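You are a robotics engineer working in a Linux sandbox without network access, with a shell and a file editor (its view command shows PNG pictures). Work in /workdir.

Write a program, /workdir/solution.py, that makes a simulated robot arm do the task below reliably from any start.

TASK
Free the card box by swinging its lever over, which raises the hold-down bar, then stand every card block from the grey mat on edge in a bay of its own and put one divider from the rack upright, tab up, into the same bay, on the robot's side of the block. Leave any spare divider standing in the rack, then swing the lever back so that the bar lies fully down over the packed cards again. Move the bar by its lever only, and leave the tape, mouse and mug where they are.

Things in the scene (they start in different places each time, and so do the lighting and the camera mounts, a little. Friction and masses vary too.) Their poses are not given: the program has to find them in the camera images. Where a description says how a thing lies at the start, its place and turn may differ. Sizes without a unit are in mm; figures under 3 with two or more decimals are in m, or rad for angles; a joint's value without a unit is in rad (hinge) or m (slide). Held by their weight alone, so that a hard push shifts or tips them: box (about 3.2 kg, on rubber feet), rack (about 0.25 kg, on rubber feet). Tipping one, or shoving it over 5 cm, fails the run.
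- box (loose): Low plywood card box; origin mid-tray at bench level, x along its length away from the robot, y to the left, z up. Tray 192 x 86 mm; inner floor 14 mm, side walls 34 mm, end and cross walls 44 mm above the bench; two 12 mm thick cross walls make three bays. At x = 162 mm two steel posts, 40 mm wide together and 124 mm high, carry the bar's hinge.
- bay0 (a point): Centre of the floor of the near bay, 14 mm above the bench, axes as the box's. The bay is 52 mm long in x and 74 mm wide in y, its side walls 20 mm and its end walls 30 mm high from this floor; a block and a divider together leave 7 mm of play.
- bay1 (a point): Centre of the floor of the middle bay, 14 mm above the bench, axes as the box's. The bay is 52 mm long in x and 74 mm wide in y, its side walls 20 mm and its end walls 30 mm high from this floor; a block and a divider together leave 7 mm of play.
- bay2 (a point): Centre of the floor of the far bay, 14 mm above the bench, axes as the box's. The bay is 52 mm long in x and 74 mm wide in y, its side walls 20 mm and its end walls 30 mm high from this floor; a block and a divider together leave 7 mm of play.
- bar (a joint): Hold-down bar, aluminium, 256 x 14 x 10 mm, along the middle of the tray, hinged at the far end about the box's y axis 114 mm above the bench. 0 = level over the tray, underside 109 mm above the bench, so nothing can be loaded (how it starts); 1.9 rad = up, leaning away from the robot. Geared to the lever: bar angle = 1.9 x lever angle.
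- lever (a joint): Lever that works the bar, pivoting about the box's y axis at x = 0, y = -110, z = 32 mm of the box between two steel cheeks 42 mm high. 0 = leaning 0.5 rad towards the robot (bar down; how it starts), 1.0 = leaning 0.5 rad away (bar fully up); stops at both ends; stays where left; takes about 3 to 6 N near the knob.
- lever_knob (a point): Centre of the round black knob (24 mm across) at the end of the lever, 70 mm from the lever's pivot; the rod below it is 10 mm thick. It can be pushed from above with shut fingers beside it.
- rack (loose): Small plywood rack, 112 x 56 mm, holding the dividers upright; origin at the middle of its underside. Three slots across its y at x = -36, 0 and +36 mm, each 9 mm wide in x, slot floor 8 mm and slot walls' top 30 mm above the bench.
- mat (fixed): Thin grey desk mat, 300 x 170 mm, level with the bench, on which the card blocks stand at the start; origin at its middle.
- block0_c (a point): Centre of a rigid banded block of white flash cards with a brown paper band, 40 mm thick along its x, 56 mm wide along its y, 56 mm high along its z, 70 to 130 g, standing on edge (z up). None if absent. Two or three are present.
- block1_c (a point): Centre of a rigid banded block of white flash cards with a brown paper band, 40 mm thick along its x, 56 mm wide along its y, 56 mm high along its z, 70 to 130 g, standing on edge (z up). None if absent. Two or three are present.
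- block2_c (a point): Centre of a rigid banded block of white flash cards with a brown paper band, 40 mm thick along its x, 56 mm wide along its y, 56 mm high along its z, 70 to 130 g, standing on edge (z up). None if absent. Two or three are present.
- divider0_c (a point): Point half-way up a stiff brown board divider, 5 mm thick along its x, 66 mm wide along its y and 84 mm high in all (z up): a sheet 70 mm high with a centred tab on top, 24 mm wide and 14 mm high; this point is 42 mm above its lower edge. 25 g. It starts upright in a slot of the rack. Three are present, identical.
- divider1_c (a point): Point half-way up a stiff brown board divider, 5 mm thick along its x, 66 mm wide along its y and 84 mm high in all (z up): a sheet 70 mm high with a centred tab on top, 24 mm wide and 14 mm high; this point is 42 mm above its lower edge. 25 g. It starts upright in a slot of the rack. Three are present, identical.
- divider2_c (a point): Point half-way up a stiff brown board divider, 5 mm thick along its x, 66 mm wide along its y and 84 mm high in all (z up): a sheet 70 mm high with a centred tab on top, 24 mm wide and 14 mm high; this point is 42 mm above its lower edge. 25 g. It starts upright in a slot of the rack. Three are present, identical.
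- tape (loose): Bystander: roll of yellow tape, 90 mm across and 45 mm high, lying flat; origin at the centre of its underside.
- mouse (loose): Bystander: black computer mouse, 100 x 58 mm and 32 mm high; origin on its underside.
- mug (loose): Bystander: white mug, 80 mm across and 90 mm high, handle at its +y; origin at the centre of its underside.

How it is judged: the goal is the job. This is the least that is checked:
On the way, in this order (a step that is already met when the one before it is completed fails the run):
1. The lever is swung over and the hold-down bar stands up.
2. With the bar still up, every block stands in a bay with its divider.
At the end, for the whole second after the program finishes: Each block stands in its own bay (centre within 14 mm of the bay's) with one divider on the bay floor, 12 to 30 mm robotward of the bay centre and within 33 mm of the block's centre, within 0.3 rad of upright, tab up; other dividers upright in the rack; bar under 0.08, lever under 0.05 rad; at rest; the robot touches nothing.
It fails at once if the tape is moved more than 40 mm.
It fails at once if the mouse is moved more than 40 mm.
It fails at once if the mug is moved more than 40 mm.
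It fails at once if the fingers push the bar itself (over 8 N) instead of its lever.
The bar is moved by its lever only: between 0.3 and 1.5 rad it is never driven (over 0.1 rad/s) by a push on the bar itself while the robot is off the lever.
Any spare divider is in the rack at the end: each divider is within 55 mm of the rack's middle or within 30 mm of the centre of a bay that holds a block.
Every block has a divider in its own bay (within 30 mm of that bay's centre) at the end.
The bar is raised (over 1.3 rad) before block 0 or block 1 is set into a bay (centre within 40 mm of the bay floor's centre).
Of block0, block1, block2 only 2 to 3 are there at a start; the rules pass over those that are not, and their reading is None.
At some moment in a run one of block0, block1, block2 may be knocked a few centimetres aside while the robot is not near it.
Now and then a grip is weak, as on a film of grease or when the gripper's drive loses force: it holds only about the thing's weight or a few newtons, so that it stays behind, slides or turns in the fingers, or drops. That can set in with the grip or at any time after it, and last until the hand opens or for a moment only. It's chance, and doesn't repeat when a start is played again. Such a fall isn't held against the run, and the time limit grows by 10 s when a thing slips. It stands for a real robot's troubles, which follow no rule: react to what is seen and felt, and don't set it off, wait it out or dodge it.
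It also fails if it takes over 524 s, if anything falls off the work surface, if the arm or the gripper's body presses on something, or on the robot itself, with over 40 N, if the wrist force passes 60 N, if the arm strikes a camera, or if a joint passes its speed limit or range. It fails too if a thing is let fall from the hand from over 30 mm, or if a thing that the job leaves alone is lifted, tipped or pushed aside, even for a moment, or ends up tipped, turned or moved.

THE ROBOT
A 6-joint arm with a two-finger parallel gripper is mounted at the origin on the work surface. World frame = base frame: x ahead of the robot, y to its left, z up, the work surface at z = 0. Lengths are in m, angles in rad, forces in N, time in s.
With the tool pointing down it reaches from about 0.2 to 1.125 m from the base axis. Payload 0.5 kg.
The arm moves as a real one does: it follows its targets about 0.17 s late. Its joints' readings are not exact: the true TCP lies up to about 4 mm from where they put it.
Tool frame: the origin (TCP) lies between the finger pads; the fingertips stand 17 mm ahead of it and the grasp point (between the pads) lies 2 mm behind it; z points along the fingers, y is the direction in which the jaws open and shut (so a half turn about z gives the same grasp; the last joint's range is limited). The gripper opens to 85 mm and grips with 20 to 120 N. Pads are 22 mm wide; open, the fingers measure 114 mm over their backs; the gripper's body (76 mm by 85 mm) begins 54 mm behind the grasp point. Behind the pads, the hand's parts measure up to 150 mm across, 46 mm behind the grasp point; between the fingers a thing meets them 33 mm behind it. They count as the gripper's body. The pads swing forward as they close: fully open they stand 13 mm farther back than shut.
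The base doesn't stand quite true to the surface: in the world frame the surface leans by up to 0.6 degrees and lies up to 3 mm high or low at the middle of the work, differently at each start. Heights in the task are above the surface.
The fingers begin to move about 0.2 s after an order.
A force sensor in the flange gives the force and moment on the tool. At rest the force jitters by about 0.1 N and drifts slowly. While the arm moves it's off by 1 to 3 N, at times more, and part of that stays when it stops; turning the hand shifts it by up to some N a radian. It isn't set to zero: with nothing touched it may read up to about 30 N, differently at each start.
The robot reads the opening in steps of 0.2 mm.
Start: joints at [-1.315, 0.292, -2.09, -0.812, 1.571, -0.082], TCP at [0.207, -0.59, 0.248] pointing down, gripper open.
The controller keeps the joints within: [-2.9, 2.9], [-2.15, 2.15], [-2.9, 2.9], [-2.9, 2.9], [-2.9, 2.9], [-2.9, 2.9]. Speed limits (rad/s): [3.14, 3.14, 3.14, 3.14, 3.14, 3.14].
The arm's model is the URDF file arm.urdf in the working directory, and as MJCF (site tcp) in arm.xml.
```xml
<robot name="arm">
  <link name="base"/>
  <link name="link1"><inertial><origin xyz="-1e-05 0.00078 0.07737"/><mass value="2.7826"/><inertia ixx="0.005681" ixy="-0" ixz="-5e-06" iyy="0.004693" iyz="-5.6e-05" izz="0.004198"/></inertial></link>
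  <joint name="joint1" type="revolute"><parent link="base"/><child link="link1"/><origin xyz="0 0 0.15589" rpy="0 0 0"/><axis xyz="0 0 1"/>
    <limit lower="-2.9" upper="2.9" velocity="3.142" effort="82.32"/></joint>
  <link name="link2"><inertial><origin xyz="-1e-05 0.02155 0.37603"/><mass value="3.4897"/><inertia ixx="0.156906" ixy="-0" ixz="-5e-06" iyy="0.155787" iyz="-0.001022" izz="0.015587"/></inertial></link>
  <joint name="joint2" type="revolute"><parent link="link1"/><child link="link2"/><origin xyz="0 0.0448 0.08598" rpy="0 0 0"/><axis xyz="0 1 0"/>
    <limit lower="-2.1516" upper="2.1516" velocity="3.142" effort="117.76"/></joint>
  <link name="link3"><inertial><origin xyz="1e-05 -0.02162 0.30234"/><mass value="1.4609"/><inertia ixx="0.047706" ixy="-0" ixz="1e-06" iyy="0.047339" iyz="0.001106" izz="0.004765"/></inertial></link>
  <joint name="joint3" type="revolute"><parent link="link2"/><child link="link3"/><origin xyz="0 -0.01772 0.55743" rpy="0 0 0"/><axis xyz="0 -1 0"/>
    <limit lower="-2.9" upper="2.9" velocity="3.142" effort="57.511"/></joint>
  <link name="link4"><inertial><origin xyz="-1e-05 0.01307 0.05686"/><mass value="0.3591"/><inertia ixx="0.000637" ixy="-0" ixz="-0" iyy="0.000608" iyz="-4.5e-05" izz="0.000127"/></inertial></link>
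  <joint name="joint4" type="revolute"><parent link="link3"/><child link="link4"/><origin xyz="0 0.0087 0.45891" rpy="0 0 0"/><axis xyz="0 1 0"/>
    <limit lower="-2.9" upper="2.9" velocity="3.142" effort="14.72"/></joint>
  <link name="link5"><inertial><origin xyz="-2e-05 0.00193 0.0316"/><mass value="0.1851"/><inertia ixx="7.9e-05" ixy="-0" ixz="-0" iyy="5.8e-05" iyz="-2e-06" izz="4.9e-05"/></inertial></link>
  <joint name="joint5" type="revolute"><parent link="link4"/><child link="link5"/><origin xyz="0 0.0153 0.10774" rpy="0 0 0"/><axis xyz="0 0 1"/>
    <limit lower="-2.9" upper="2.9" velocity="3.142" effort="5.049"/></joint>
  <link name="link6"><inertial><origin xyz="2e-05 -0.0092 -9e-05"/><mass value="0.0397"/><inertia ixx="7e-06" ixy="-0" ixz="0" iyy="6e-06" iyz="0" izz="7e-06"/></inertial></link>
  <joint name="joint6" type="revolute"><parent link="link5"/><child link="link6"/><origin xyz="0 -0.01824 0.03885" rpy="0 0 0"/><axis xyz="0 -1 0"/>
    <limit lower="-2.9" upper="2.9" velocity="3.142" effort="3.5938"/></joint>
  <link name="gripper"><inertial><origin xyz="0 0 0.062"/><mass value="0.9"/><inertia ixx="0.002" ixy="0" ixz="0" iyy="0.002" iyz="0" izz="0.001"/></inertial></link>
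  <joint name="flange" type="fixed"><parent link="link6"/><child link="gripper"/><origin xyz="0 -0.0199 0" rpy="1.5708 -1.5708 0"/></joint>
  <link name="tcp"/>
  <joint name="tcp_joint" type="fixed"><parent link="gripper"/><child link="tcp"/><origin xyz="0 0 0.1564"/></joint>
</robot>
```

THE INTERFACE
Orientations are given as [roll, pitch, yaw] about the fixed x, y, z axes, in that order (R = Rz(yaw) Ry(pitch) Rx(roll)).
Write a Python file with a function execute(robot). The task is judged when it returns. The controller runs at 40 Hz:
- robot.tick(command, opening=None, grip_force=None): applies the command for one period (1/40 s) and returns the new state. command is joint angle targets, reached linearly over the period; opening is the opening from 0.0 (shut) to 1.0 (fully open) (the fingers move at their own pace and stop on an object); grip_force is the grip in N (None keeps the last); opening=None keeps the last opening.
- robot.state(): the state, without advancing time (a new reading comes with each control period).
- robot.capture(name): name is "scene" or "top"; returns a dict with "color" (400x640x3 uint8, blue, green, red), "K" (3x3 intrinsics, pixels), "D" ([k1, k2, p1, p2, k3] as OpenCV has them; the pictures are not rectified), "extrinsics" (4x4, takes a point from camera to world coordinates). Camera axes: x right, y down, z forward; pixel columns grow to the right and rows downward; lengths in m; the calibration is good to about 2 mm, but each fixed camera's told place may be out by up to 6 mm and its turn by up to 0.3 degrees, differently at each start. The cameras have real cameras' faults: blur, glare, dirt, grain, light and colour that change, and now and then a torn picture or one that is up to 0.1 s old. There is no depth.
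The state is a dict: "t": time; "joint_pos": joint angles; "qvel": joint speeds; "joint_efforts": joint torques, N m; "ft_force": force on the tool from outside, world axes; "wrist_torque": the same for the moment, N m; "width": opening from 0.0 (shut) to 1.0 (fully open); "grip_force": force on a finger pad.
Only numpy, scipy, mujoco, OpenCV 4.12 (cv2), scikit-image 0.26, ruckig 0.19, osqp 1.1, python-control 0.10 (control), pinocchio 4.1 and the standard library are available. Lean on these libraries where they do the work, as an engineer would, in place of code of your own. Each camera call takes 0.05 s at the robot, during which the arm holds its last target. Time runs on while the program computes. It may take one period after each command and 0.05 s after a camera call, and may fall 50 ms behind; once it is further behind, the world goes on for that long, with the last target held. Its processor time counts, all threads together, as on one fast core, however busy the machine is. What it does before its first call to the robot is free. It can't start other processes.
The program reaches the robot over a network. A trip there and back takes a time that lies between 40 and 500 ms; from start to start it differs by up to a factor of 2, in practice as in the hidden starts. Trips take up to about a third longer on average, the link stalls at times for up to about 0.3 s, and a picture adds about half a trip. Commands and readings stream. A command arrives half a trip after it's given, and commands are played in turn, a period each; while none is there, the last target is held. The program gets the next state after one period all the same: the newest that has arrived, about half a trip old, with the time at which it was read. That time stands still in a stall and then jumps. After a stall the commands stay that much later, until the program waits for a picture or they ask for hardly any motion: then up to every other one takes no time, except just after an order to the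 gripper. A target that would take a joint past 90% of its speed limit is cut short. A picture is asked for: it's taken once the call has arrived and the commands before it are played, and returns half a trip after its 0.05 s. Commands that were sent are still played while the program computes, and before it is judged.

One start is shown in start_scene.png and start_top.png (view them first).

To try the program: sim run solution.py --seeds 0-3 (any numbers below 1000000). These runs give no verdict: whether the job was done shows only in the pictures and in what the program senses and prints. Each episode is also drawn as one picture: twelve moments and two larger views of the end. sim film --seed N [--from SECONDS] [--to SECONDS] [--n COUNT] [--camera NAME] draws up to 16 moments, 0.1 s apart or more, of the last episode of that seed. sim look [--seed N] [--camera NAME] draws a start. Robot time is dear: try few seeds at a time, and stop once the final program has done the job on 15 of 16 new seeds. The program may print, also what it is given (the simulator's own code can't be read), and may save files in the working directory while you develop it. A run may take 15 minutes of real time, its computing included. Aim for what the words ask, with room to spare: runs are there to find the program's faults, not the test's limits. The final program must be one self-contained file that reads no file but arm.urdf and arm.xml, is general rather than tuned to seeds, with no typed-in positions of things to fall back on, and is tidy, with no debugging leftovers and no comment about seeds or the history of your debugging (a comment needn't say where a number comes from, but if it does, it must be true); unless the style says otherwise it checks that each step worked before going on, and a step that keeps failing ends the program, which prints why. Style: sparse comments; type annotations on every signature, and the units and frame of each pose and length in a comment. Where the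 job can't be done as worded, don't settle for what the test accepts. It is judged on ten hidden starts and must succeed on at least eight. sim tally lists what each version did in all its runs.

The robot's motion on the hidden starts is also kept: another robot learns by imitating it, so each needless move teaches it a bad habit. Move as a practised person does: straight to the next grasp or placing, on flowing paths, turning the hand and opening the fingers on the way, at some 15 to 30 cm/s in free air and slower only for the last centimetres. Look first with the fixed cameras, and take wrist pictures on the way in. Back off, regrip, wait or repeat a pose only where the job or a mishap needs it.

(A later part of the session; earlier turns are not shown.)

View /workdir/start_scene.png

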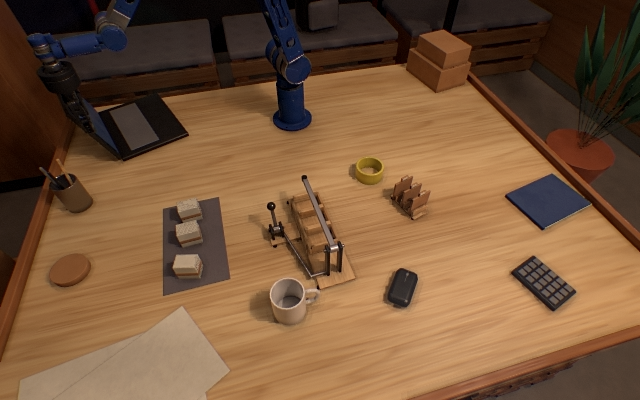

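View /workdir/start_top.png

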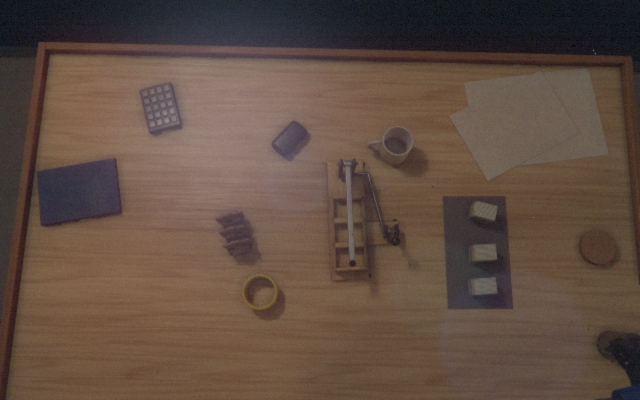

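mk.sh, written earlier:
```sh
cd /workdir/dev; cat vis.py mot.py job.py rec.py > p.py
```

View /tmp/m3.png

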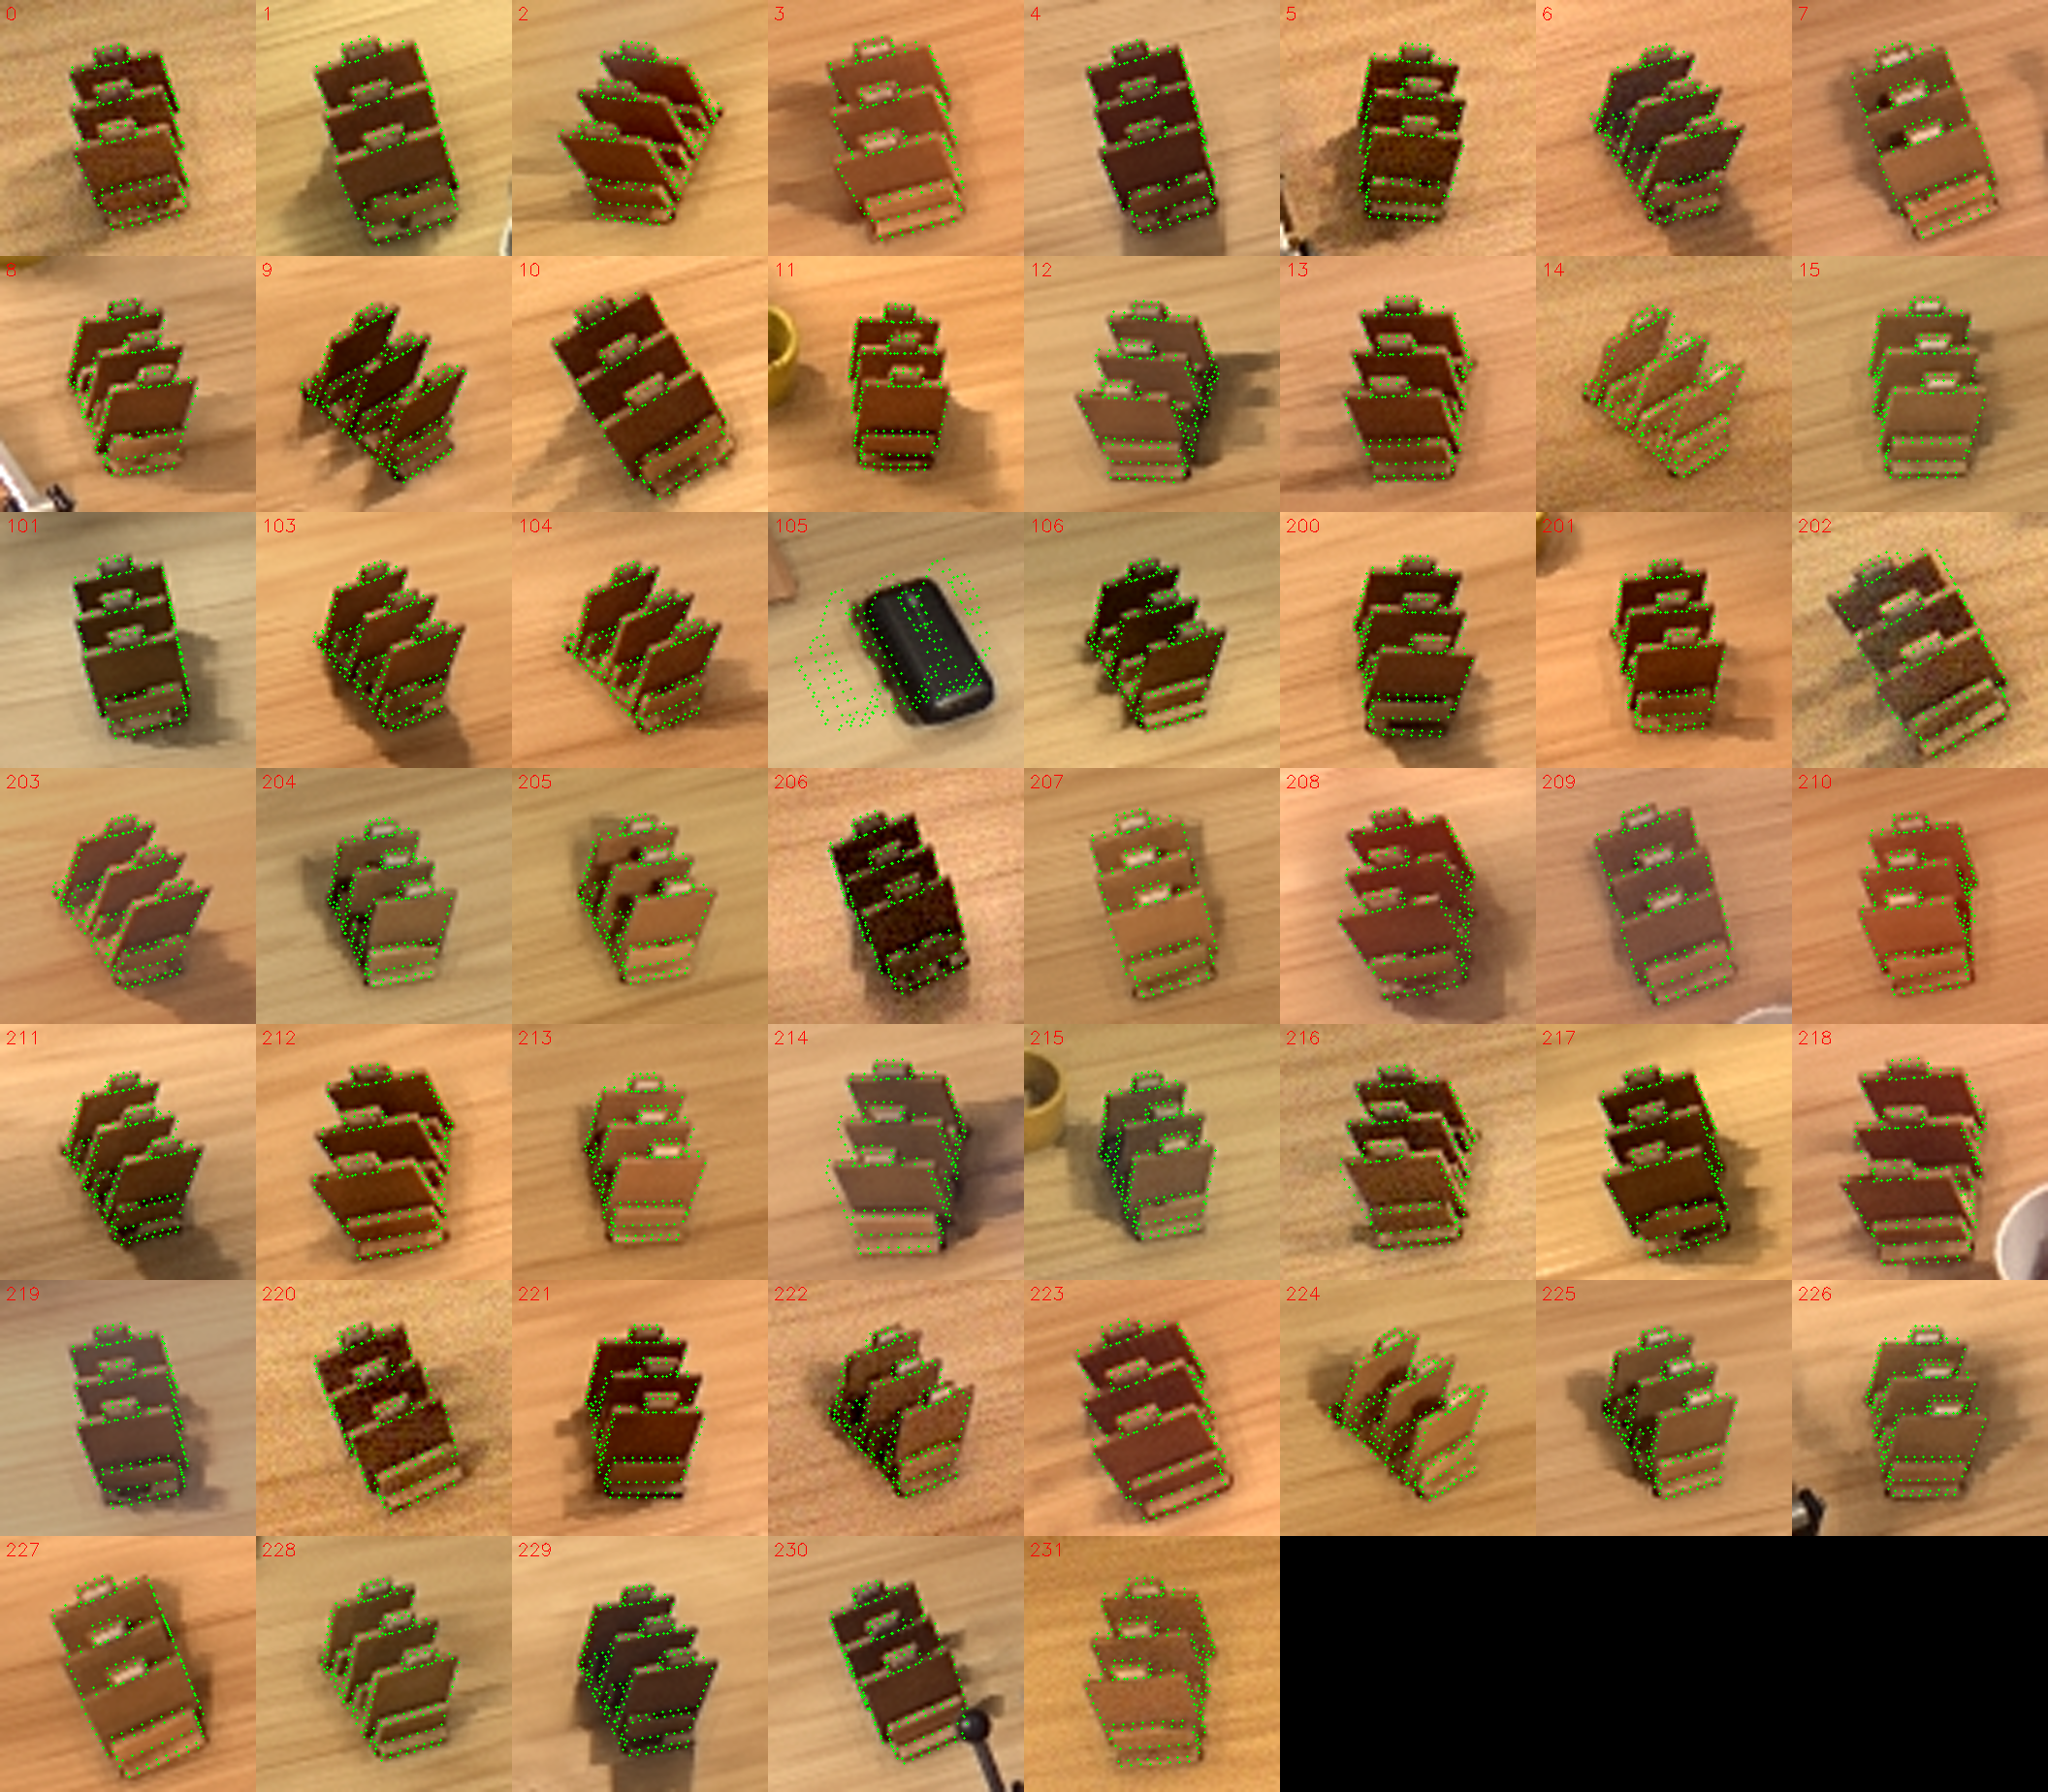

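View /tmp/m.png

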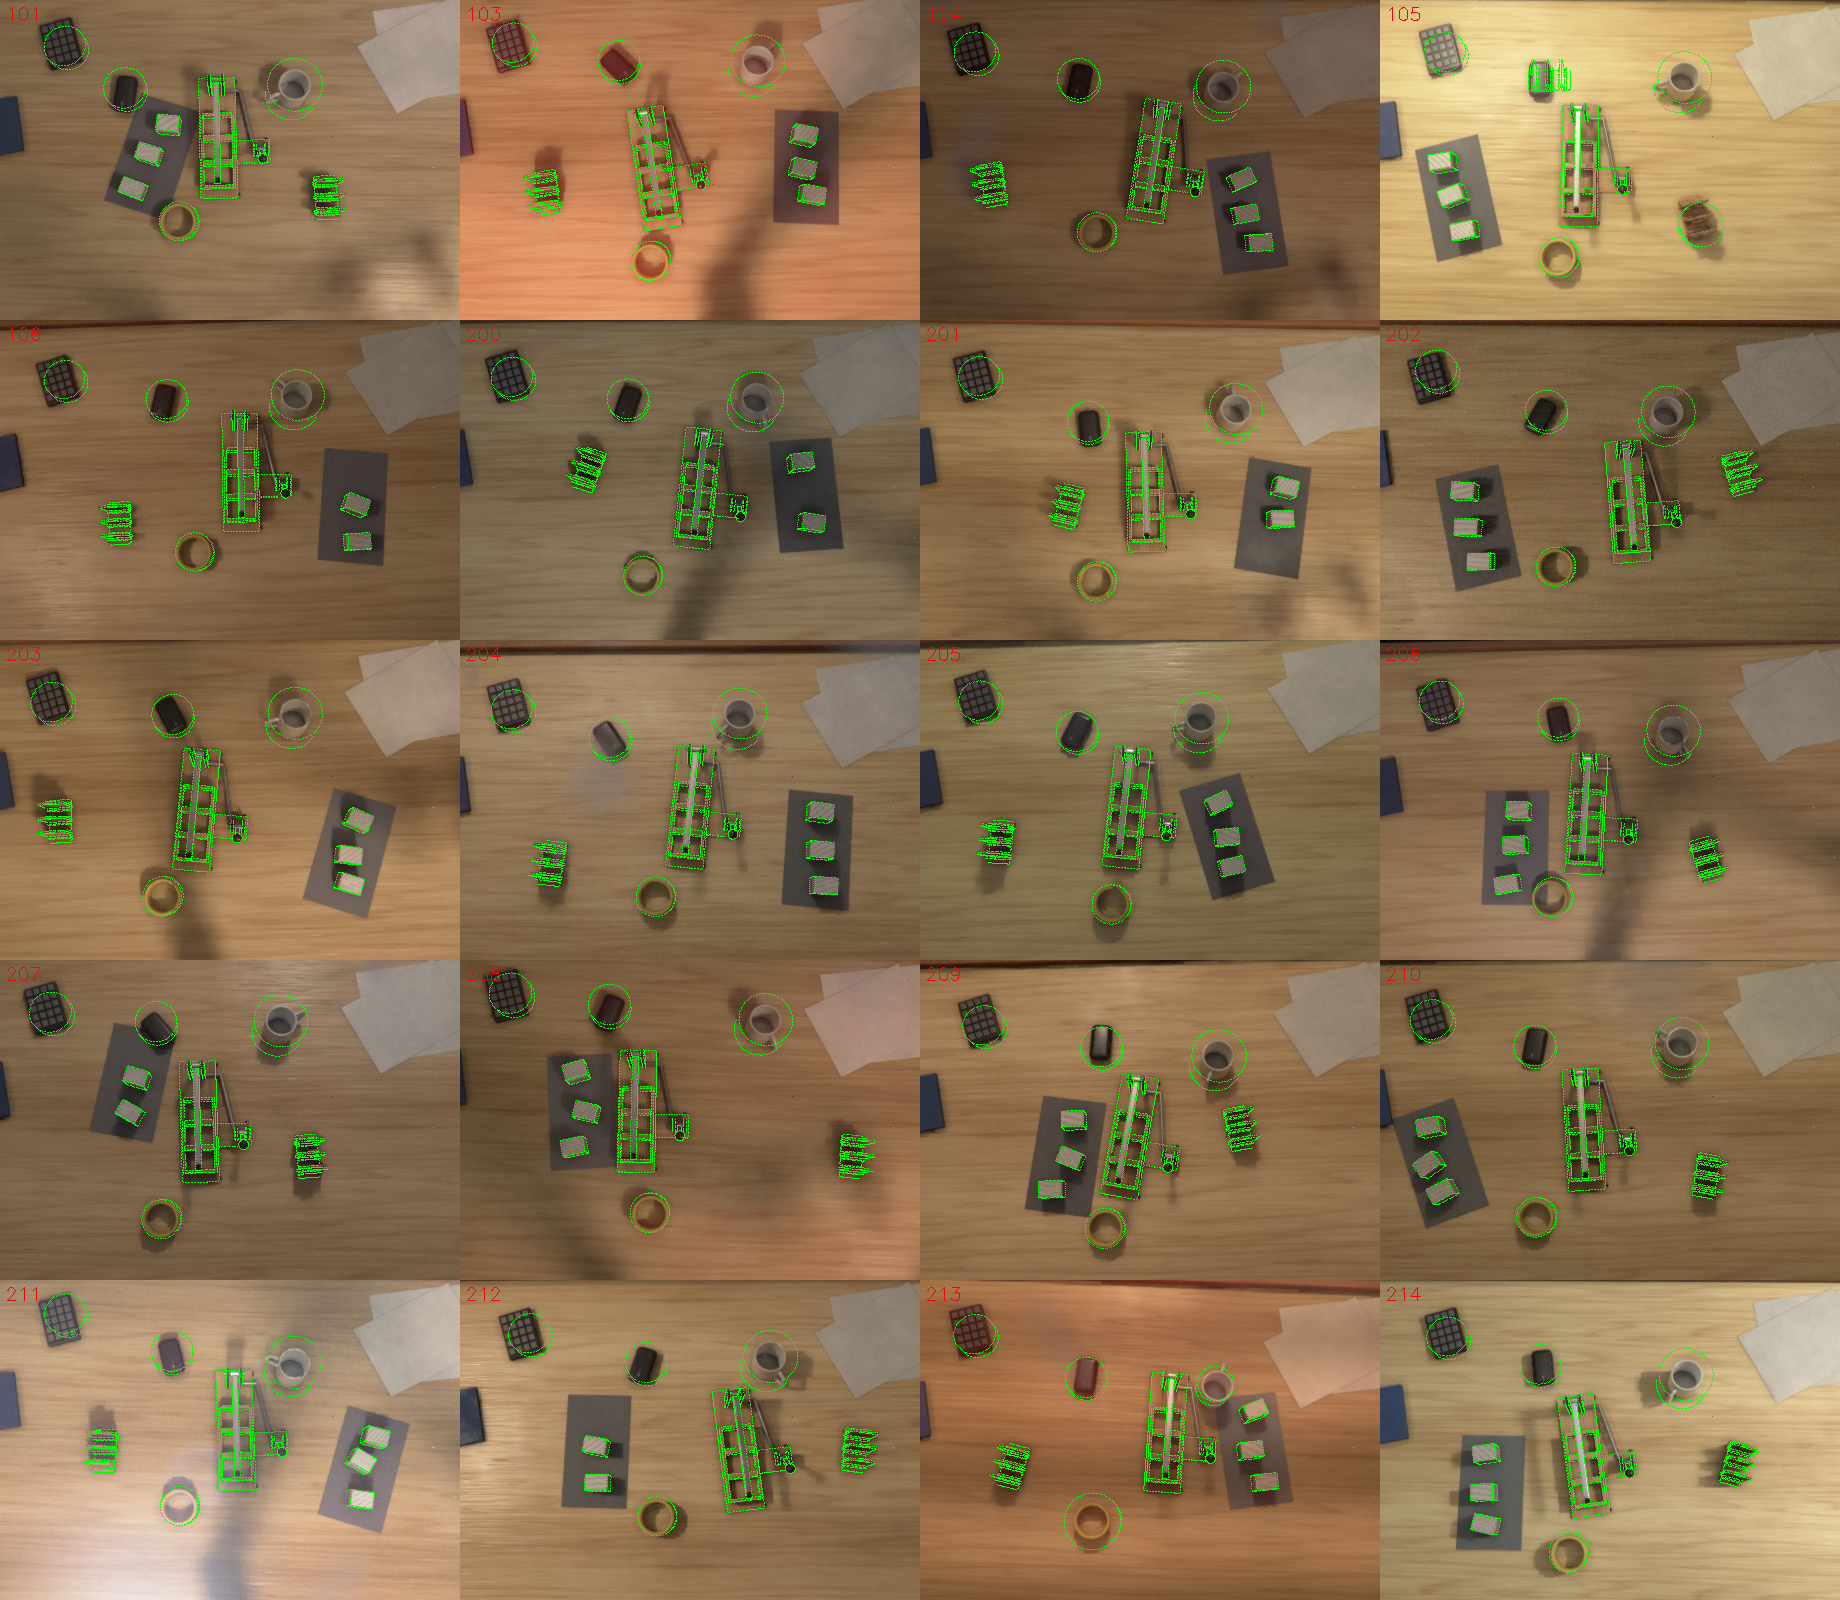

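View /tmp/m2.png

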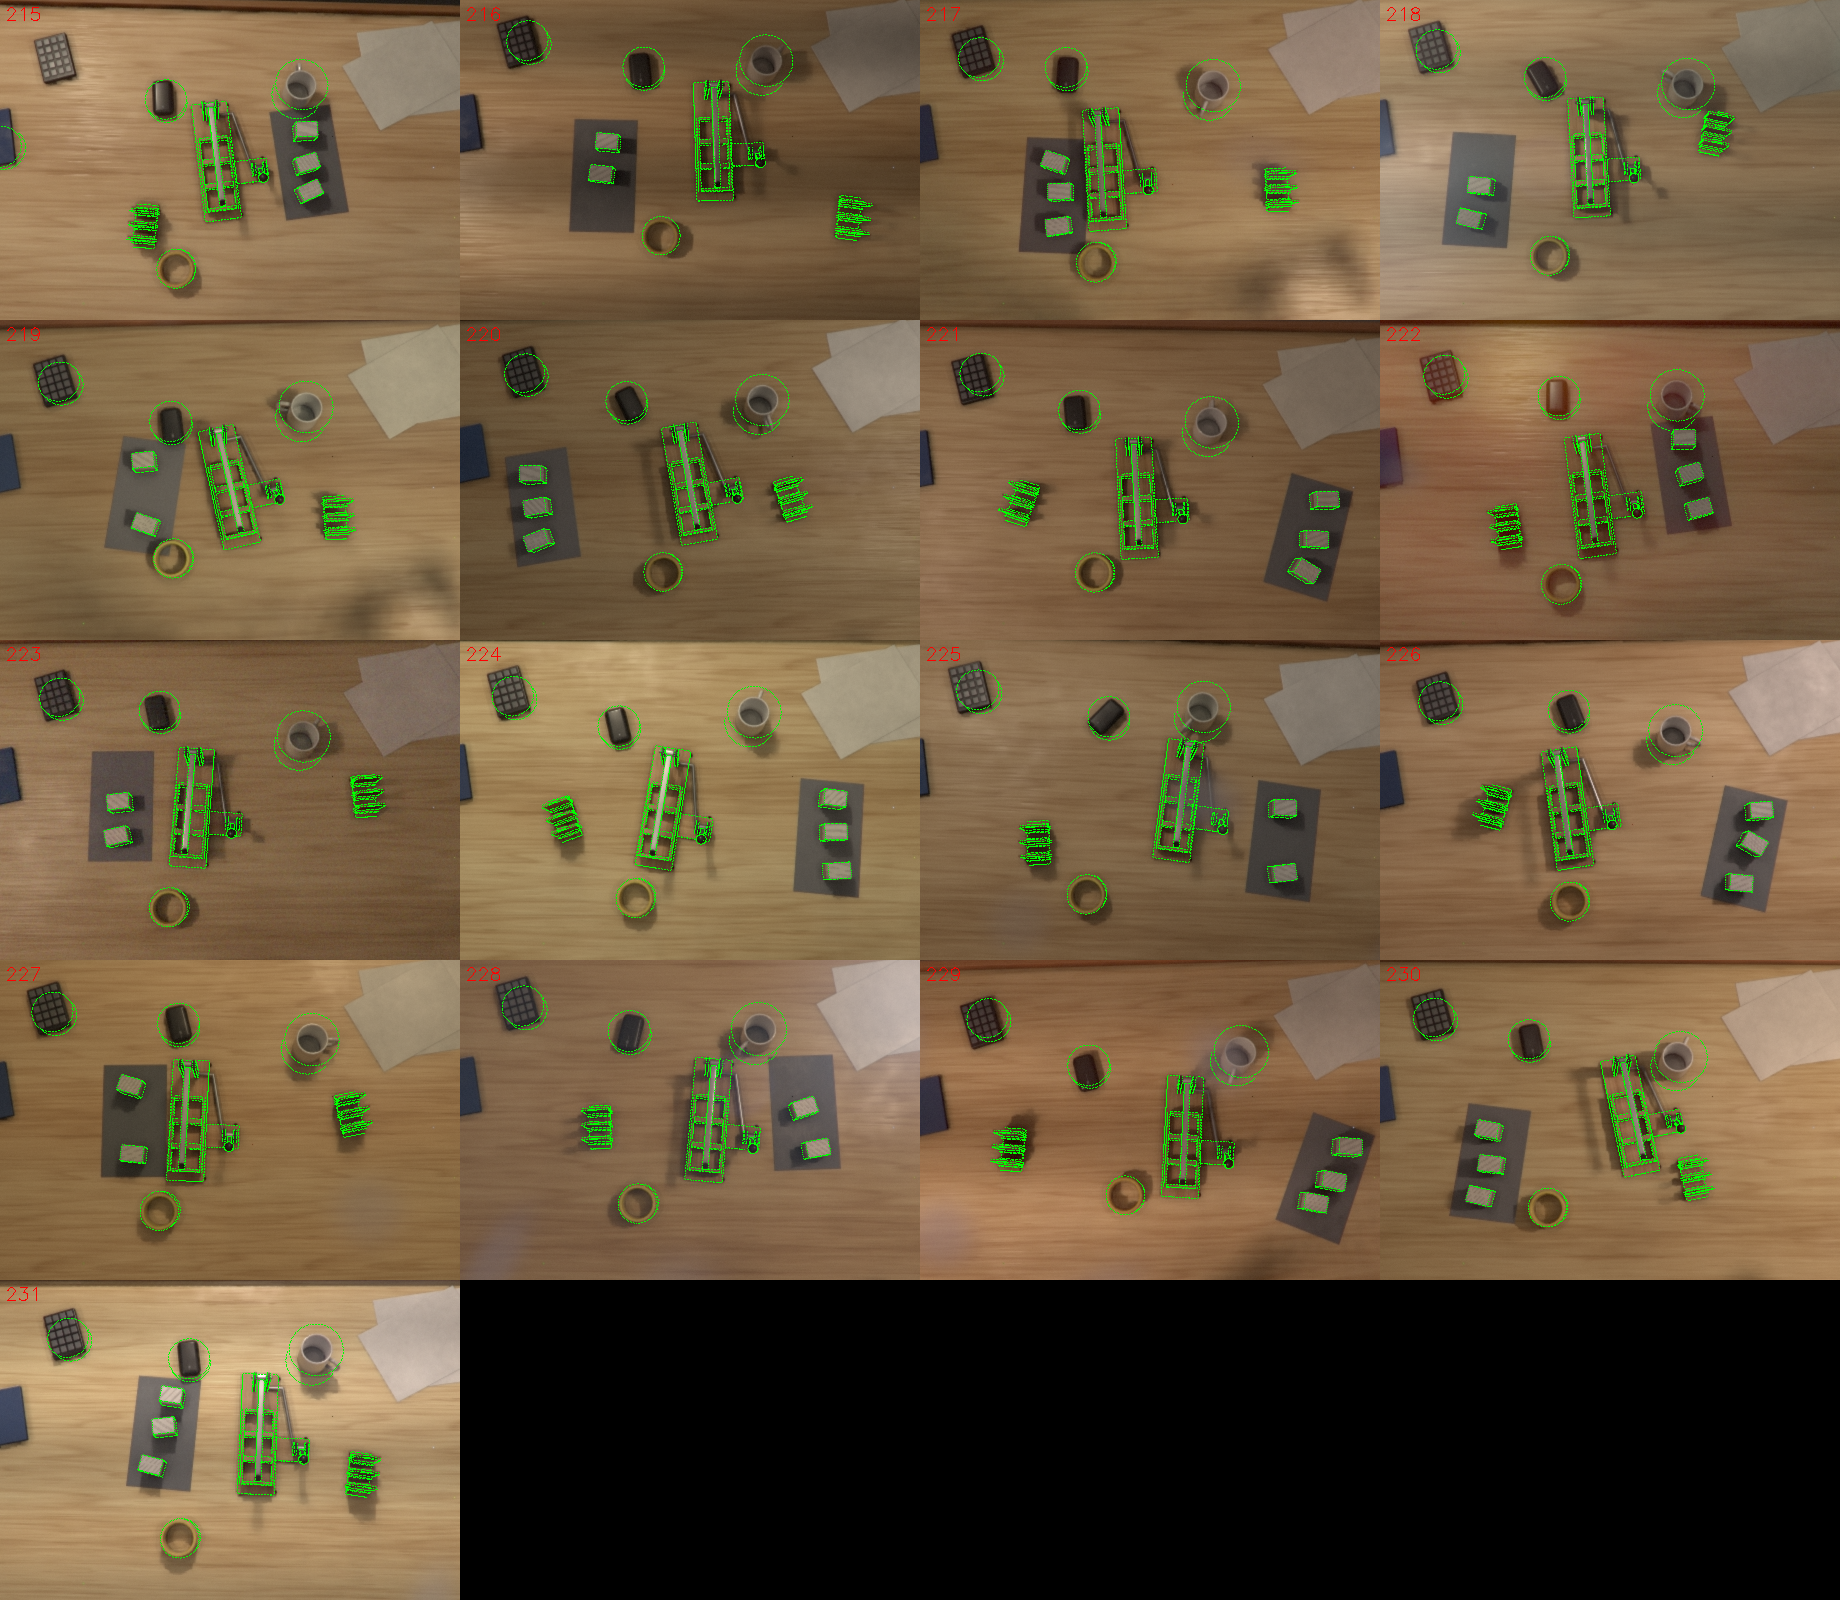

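```bash
cd /workdir/dev; cat > t26.py <<'E'
from t25 import *
from p import *
import multiprocessing as mp
def two(a):
    n,d=a; p.log=lambda *a:0; out=[]
    se=p.search
    def s2(views,lines,yaws,count,allowed=True):
        if lines is p.RACK_LINES:
            out.append(se(views,lines,yaws,60,allowed)); out.append(se(views,lines,np.arange(-.8,.81,.1),60,allowed)); out.append(p.blobs(views,(-1,0,.5),.04,.09,allowed,12))
        return se(views,lines,yaws,count,allowed)
    p.search=s2
    j=p.Job.__new__(p.Job); j.robot=R(d); j.arm=p.Arm(j.robot); j.lever=0; j.survey(); p.search=se
    r=j.rack[:2,3] if n!='105' else j.bystanders[2].frame[:2,3] if j.bystanders[2].frame[1,3]<0 else j.bystanders[3].frame[:2,3]
    return n,[[k for k,g in enumerate(o) if np.linalg.norm(g[:2,3]-r)<.045][:3] for o in out[:2]],[(k,round(np.linalg.norm(g-r)*1e3)) for k,g in enumerate(out[2]) if np.linalg.norm(g-r)<.045]
for r in mp.Pool(4).map(two,starts()): print(*r)
E
OMP_NUM_THREADS=1 python t26.py
```

```text
0 [[1, 2, 5], [0, 1, 2]] [(0, 27), (2, 42)]
1 [[0, 1, 2], [0, 1, 2]] [(0, 21)]
2 [[0, 1, 3], [0, 1, 2]] [(0, 7)]
3 [[0, 1, 2], [0, 1, 2]] [(2, 14)]
4 [[1, 2, 16], [1, 2, 13]] [(0, 14)]
5 [[2, 8, 9], [0, 1, 2]] [(0, 25)]
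6 [[0, 1, 3], [0, 1, 2]] [(0, 12)]
7 [[0, 2, 8], [0, 1, 7]] [(1, 8)]
8 [[1, 2, 3], [0, 1, 2]] [(1, 12)]
9 [[0, 1, 2], [0, 1, 2]] [(0, 12)]
10 [[0, 1, 2], [0, 1, 2]] [(0, 19)]
11 [[0, 2, 3], [0, 2, 3]] [(1, 38), (2, 40)]
12 [[0, 1, 5], [0, 1, 3]] [(0, 17)]
13 [[0, 2, 3], [0, 2, 3]] [(1, 18)]
14 [[0, 1, 2], [0, 1, 2]] [(0, 14)]
15 [[0, 1, 3], [0, 1, 3]] [(0, 11)]
101 [[1, 3, 6], [0, 2, 4]] [(0, 23)]
103 [[0, 2, 5], [0, 2, 4]] [(1, 14)]
104 [[0, 1, 3], [0, 1, 2]] [(0, 20)]
105 [[15], [10]] [(1, 13)]
106 [[0, 1, 3], [0, 1, 2]] [(0, 6)]
200 [[0, 2, 3], [0, 1, 2]] [(0, 5)]
201 [[0, 3, 4], [0, 1, 2]] [(0, 25)]
202 [[1, 4, 5], [0, 1, 2]] [(0, 29), (2, 43)]
203 [[0, 1, 2], [0, 1, 2]] [(0, 5)]
204 [[1, 13, 16], [1, 12, 13]] [(0, 27)]
205 [[1, 10, 22], [1, 8, 18]] [(0, 17)]
206 [[1, 9, 13], [0, 6, 8]] [(0, 16)]
207 [[1, 5, 6], [1, 3, 4]] [(1, 20)]
208 [[4, 8, 16], [2, 4, 10]] [(1, 23)]
209 [[4, 5, 41], [4, 5, 39]] [(0, 17)]
210 [[1, 13, 21], [0, 9, 18]] [(0, 7)]
211 [[0, 1, 2], [0, 1, 2]] [(0, 28), (2, 42)]
212 [[0, 1, 2], [0, 1, 2]] [(1, 7)]
213 [[7, 28, 38], [7, 27, 35]] [(0, 19)]
214 [[0, 1, 4], [0, 1, 2]] [(0, 18)]
215 [[1, 9, 47], [0, 6, 46]] [(0, 15)]
216 [[0, 1, 4], [0, 1, 2]] [(1, 22)]
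217 [[0, 1, 5], [0, 1, 2]] [(0, 23)]
218 [[0, 1, 2], [0, 1, 2]] [(1, 10)]
219 [[0, 1, 6], [0, 1, 4]] [(1, 23)]
220 [[1, 2, 4], [0, 1, 2]] [(0, 16)]
221 [[3, 8, 9], [1, 5, 6]] [(0, 27)]
222 [[0, 3, 4], [0, 1, 2]] [(0, 13)]
223 [[0, 1, 2], [0, 1, 2]] [(0, 5)]
224 [[0, 1, 3], [0, 1, 2]] [(0, 12)]
225 [[1, 3, 5], [1, 3, 6]] [(0, 19)]
226 [[1, 3, 6], [0, 2, 4]] [(1, 8)]
227 [[1, 5, 6], [0, 4, 5]] [(1, 24)]
228 [[0, 1, 2], [0, 1, 2]] [(1, 22)]
229 [[0, 2, 3], [0, 1, 2]] [(0, 21)]
230 [[1, 9, 19], [0, 6, 12]] [(1, 16)]
231 [[0, 1, 37], [0, 1, 35]] [(1, 12)]
```

```bash
cd /workdir/dev; cat > e.py <<'E'
from ed import F
v=F('vis.py')
v.sub('''    guesses = search(views, RACK_LINES, np.arange(-1.5, 1.6, 0.1), 10, allowed)
''','''    brown = np.any([area(pose((x, y, 0)), (-50, 50), (-50, 50))
                    for x, y in blobs(views, (-1, 0, 0.5), 40 * MM, 90 * MM, allowed, 5)], 0)
    guesses = search(views, RACK_LINES, np.arange(-1.5, 1.6, 0.1), 16, allowed & brown)
''').save()
j=F('job.py')
j.between("        free = ~(area(self.box","        self.dividers = [",'''        beside_box = ~(area(self.box, (-135, 215), (-60, 60)) | area(self.box, (-50, 50), (-150, 0)))
        rack = find_rack(views, beside_box & ~area(mat_frame, (-165, 165), (-100, 100)), fixtures)
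        self.rack = rack.frame
        self.bystanders = find_bystanders(
            views, beside_box & ~(area(self.rack, (-80, 80), (-60, 60)) | area(mat_frame, (-150, 150), (-85, 85))))
        blocks = find_blocks(views, area(mat_frame, (-150, 150), (-70, 70)), fixtures, 4)
        self.blocks = [Thing("block", f.frame) for f in blocks[:3] if f.score > 0.54 * blocks[0].score]
''').save()
s=F('t25.py')
s.sub('''    return f"{n} {ok}''','''    p.log=lambda *a:msg.append(a); a=j.arm; j.exit=[]
    def fol(hs):
        assert a.follow(hs) is not None; return a.data.qpos.copy()
    a.joints=fol([j.above_knob()]); j.lever=1; P=p.pose
    for bay in reversed(range(len(j.blocks))):
        b=j.next_block(); pl,tb=j.choose(b,j.box@P((p.BAY_X[bay]+.006,0,.042))); a.joints=fol([pl.pick,pl.place]); b.frame=pl.rest; b.bay=bay
    for bay,dv in zip(reversed(range(len(j.blocks))),sorted(j.dividers,key=lambda d:-d.frame[0,3])):
        pl,tb=j.choose(dv,j.box@P((p.BAY_X[bay]-.019,0,.056))); a.joints=fol([pl.pick,pl.place]); dv.frame=pl.rest; dv.bay=bay
    return f"{n} {ok} {msg[1:]} {[int(b.frame[0,3]*100) for b in j.bystanders]}''').save()
E
python e.py; sh mk.sh; OMP_NUM_THREADS=1 python t25.py | cut -c1-260
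```

```text
0 True [] [74, 30, 79, 87] ([0.55, 0.55, 0.62, 1.18, 0.62], [1.0, 0.86, 0.74, 0.07]) 3 4.7 [ 0.43 -0.28] -0.03
1 True [] [72, 28, 85, 71] ([0.56, 0.53, 0.85, 0.98, 0.88], [1.0, 0.96, 0.74, 0.21]) 3 4.4 [ 0.58 -0.25] 0.04
2 True [] [78, 31, 77, 85] ([0.65, 0.57, 0.95, 1.16, 0.57], [1.0, 0.99, 0.86, 0.2]) 3 4.5 [ 0.43 -0.42] -0.41
3 True [] [76, 31, 75, 87] ([0.53, 0.79, 0.54, 0.86, 0.49], [1.0, 0.91, 0.77, 0.31]) 3 4.6 [ 0.59 -0.31] 0.00
4 True [] [73, 35, 72, 85] ([0.79, 0.71, 0.83, 1.16, 0.86], [1.0, 0.97, 0.86]) 3 5.3 [ 0.51 -0.22] 0.04
5 True [] [78, 28, 79, 87] ([0.51, 0.68, 0.65, 1.03, 0.57], [1.0, 0.98, 0.26, 0.16]) 2 4.5 [0.54 0.22] -0.38
6 True [] [77, 33, 78, 86] ([0.67, 0.62, 0.59, 0.6, 0.51], [1.0, 0.93, 0.2, 0.13]) 2 4.5 [0.58 0.36] -0.04
7 True [] [74, 33, 78, 83] ([0.58, 0.69, 0.87, 1.07, 0.56], [1.0, 0.96, 0.94, 0.33]) 3 4.5 [ 0.48 -0.26] 0.12
8 True [] [73, 28, 82, 85] ([0.48, 0.66, 0.72, 0.74, 0.49], [1.0, 0.78, 0.15, 0.05]) 2 6.4 [0.52 0.29] -0.12
9 True [] [71, 37, 87, 76] ([0.54, 0.53, 0.94, 1.06, 0.43], [1.0, 0.99, 0.25, 0.21]) 2 4.7 [0.57 0.36] 0.29
10 True [] [75, 33, 76, 86] ([0.71, 0.61, 1.02, 1.21, 0.74], [1.0, 0.88, 0.23, 0.12]) 2 4.4 [ 0.62 -0.32] 0.35
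11 True [] [74, 31, 75, 86] ([0.78, 0.56, 0.86, 0.98, 0.65], [1.0, 0.98, 0.68, 0.12]) 3 4.8 [0.39 0.23] -0.28
12 True [] [76, 33, 78, 84] ([0.46, 0.73, 0.88, 1.13, 0.45], [1.0, 0.95, 0.91, 0.26]) 3 4.8 [ 0.44 -0.32] -0.33
13 True [] [73, 24, 79, 86] ([0.65, 0.56, 0.72, 0.78, 0.52], [1.0, 1.0, 0.27, 0.13]) 2 4.4 [ 0.5  -0.26] -0.25
14 True [] [74, 33, 75, 82] ([0.36, 0.66, 0.72, 1.03, 0.25], [1.0, 0.91, 0.12, 0.1]) 2 4.3 [0.52 0.35] 0.32
15 True [] [78, 32, 75, 84] ([0.62, 0.68, 0.84, 1.13, 0.52], [1.0, 0.78, 0.23, 0.18]) 2 5.1 [0.57 0.2 ] -0.31
101 True [] [72, 38, 73, 84] ([0.53, 0.64, 0.72, 0.99, 0.79], [1.0, 1.0, 0.95, 0.18]) 3 4.9 [ 0.45 -0.23] 0.06
103 True [] [78, 28, 80, 86] ([0.57, 0.61, 0.93, 1.17, 0.51], [1.0, 0.89, 0.77, 0.17]) 3 4.3 [0.46 0.37] 0.15
104 True [] [73, 37, 77, 84] ([0.8, 0.59, 0.88, 1.01, 0.51], [1.0, 0.96, 0.9, 0.2]) 3 4.3 [0.49 0.4 ] 0.19
105 True [] [76, 31, 77, 84] ([0.47, 0.75, 0.88, 1.38, 0.64], [1.0, 0.92, 0.89, 0.24]) 3 4.7 [ 0.41 -0.2 ] 0.25
106 True [] [76, 37, 78, 85] ([0.64, 0.67, 0.89, 1.07, 0.57], [1.0, 0.96, 0.21]) 2 4.2 [0.46 0.3 ] 0.03
200 True [] [76, 31, 78, 84] ([0.8, 0.68, 1.16, 1.25, 0.61], [1.0, 0.93, 0.42, 0.34]) 2 4.3 [0.6  0.26] -0.34
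201 True [] [75, 31, 73, 85] ([0.53, 0.51, 1.15, 1.16, 0.57], [1.0, 0.95, 0.27, 0.24]) 2 4.4 [0.51 0.21] -0.22
202 True [] [74, 35, 76, 87] ([0.58, 0.65, 0.82, 1.06, 0.54], [1.0, 0.92, 0.89]) 3 4.5 [ 0.6  -0.35] 0.26
203 True [] [77, 33, 80, 84] ([0.63, 0.65, 0.9, 0.98, 0.58], [1.0, 0.87, 0.77, 0.21]) 3 4.4 [0.53 0.44] 0.03
204 True [] [80, 34, 75, 84] ([0.56, 0.66, 1.16, 1.21, 0.4], [1.0, 0.93, 0.92, 0.15]) 3 4.8 [0.43 0.34] -0.12
205 True [] [75, 29, 74, 84] ([0.48, 0.71, 1.17, 1.25, 0.37], [1.0, 0.82, 0.66]) 3 4.8 [0.46 0.41] -0.08
206 True [] [74, 33, 80, 86] ([0.47, 0.6, 0.58, 0.91, 0.6], [1.0, 1.0, 0.98, 0.29]) 3 4.3 [ 0.42 -0.23] 0.25
207 True [] [79, 29, 79, 83] ([0.47, 0.67, 0.78, 0.89, 0.39], [1.0, 0.73, 0.19, 0.09]) 2 4.2 [ 0.45 -0.22] 0.07
208 True [] [79, 30, 84, 86] ([0.56, 0.62, 0.39, 0.57, 0.46], [1.0, 0.92, 0.81, 0.41]) 3 4.4 [ 0.47 -0.44] -0.08
209 True [] [71, 30, 83, 76] ([0.46, 0.76, 1.0, 1.31, 0.53], [1.0, 0.79, 0.69, 0.32]) 3 4.4 [ 0.55 -0.21] 0.15
210 True [] [74, 32, 76, 84] ([0.51, 0.81, 0.85, 1.08, 0.48], [1.0, 0.94, 0.91]) 3 4.6 [ 0.42 -0.26] -0.22
211 True [] [73, 36, 77, 87] ([0.6, 0.53, 0.96, 1.09, 0.54], [1.0, 0.93, 0.82, 0.15]) 3 4.5 [0.51 0.33] 0.01
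212 True [] [76, 36, 77, 85] ([0.58, 0.64, 1.05, 1.29, 0.6], [1.0, 0.85, 0.41, 0.25]) 2 4.3 [ 0.54 -0.41] -0.15
213 True [('PLAN', True, array([-58.,  -0.,  42.]), True, np.False_, 0.39, 0.39, 0.058, array([ 0.  , -2.29, 23.53]))] [70, 36, 73, 84] ([0.62, 0.74, 0.61, 0.84, 0.44], [1.0, 0.97, 0.93, 0.22]) 3 4.6 [0.49 0.34] -0.22
214 True [] [72, 27, 76, 84] ([0.6, 0.69, 1.02, 1.13, 0.41], [1.0, 0.94, 0.78]) 3 5.5 [ 0.51 -0.31] -0.27
215 True [('PLAN', True, array([-58.,  -0.,  42.]), False, np.False_, 0.0, 0.0, 0.068, array([-0.  ,  0.  , 21.15]))] [77, 30, 74, 60] ([0.45, 0.58, 1.13, 1.07, 0.49], [1.0, 0.93, 0.92, 0.28]) 3 4.8 [0.41 0.22] -0.06
216 True [] [79, 34, 78, 85] ([0.58, 0.71, 0.95, 1.22, 0.46], [1.0, 0.92, 0.25]) 2 4.4 [ 0.39 -0.41] -0.13
217 True [] [73, 30, 80, 83] ([0.57, 0.55, 0.69, 0.9, 0.55], [1.0, 0.89, 0.89, 0.08]) 3 4.6 [ 0.48 -0.32] 0.01
218 True [] [73, 30, 76, 84] ([0.5, 0.71, 0.92, 1.27, 0.64], [1.0, 0.81, 0.08]) 2 4.4 [ 0.62 -0.29] -0.22
219 True [] [74, 37, 72, 84] ([0.58, 0.6, 0.57, 0.63, 0.56], [1.0, 0.74, 0.2, 0.09]) 2 4.1 [ 0.47 -0.26] 0.01
220 True [] [74, 31, 76, 85] ([0.47, 0.75, 0.32, 0.84, 0.57], [1.0, 0.98, 0.88]) 3 4.4 [ 0.5  -0.24] 0.28
221 True [] [72, 34, 77, 87] ([0.59, 0.73, 0.82, 1.12, 0.46], [1.0, 0.89, 0.84, 0.25]) 3 4.6 [0.52 0.32] -0.29
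222 True [('PLAN', True, array([-58.,  -0.,  42.]), False, np.False_, 0.0, 0.0, 0.068, array([-0.  ,  0.  , 21.15]))] [78, 30, 79, 85] ([0.43, 0.7, 0.71, 1.04, 0.32], [1.0, 0.99, 0.96, 0.25]) 3 4.9 [0.45 0.28] 0.17
223 True [] [71, 28, 81, 85] ([0.55, 0.58, 0.89, 1.02, 0.64], [1.0, 0.79, 0.23]) 2 4.5 [ 0.57 -0.36] 0.06
224 True [] [77, 30, 75, 83] ([0.52, 0.75, 0.95, 1.12, 0.35], [1.0, 0.95, 0.87, 0.28]) 3 5.9 [0.51 0.31] 0.36
225 True [] [80, 32, 78, 84] ([0.7, 0.57, 0.98, 1.13, 0.44], [1.0, 0.86, 0.1, 0.08]) 2 5.2 [0.45 0.28] 0.09
226 True [] [73, 30, 81, 84] ([0.44, 0.74, 0.8, 1.04, 0.44], [1.0, 0.86, 0.84, 0.19]) 3 5.1 [0.56 0.32] -0.27
227 True [] [73, 31, 80, 84] ([0.5, 0.68, 0.93, 1.07, 0.49], [1.0, 0.98, 0.23, 0.1]) 2 4.8 [ 0.56 -0.32] 0.19
228 True [] [76, 33, 77, 84] ([0.74, 0.77, 0.76, 1.19, 0.5], [1.0, 0.88, 0.43, 0.3]) 2 4.3 [0.53 0.25] 0.04
229 True [] [73, 38, 72, 86] ([0.73, 0.55, 0.86, 1.05, 0.48], [1.0, 0.93, 0.84, 0.13]) 3 4.5 [0.51 0.39] -0.09
230 True [] [71, 33, 78, 84] ([0.57, 0.62, 0.91, 1.08, 0.82], [1.0, 0.92, 0.89]) 3 4.6 [ 0.41 -0.22] 0.18
231 True [] [79, 31, 78, 84] ([0.5, 0.65, 0.99, 1.25, 0.42], [1.0, 0.92, 0.88, 0.31]) 3 5.1 [ 0.48 -0.31] -0.15
```

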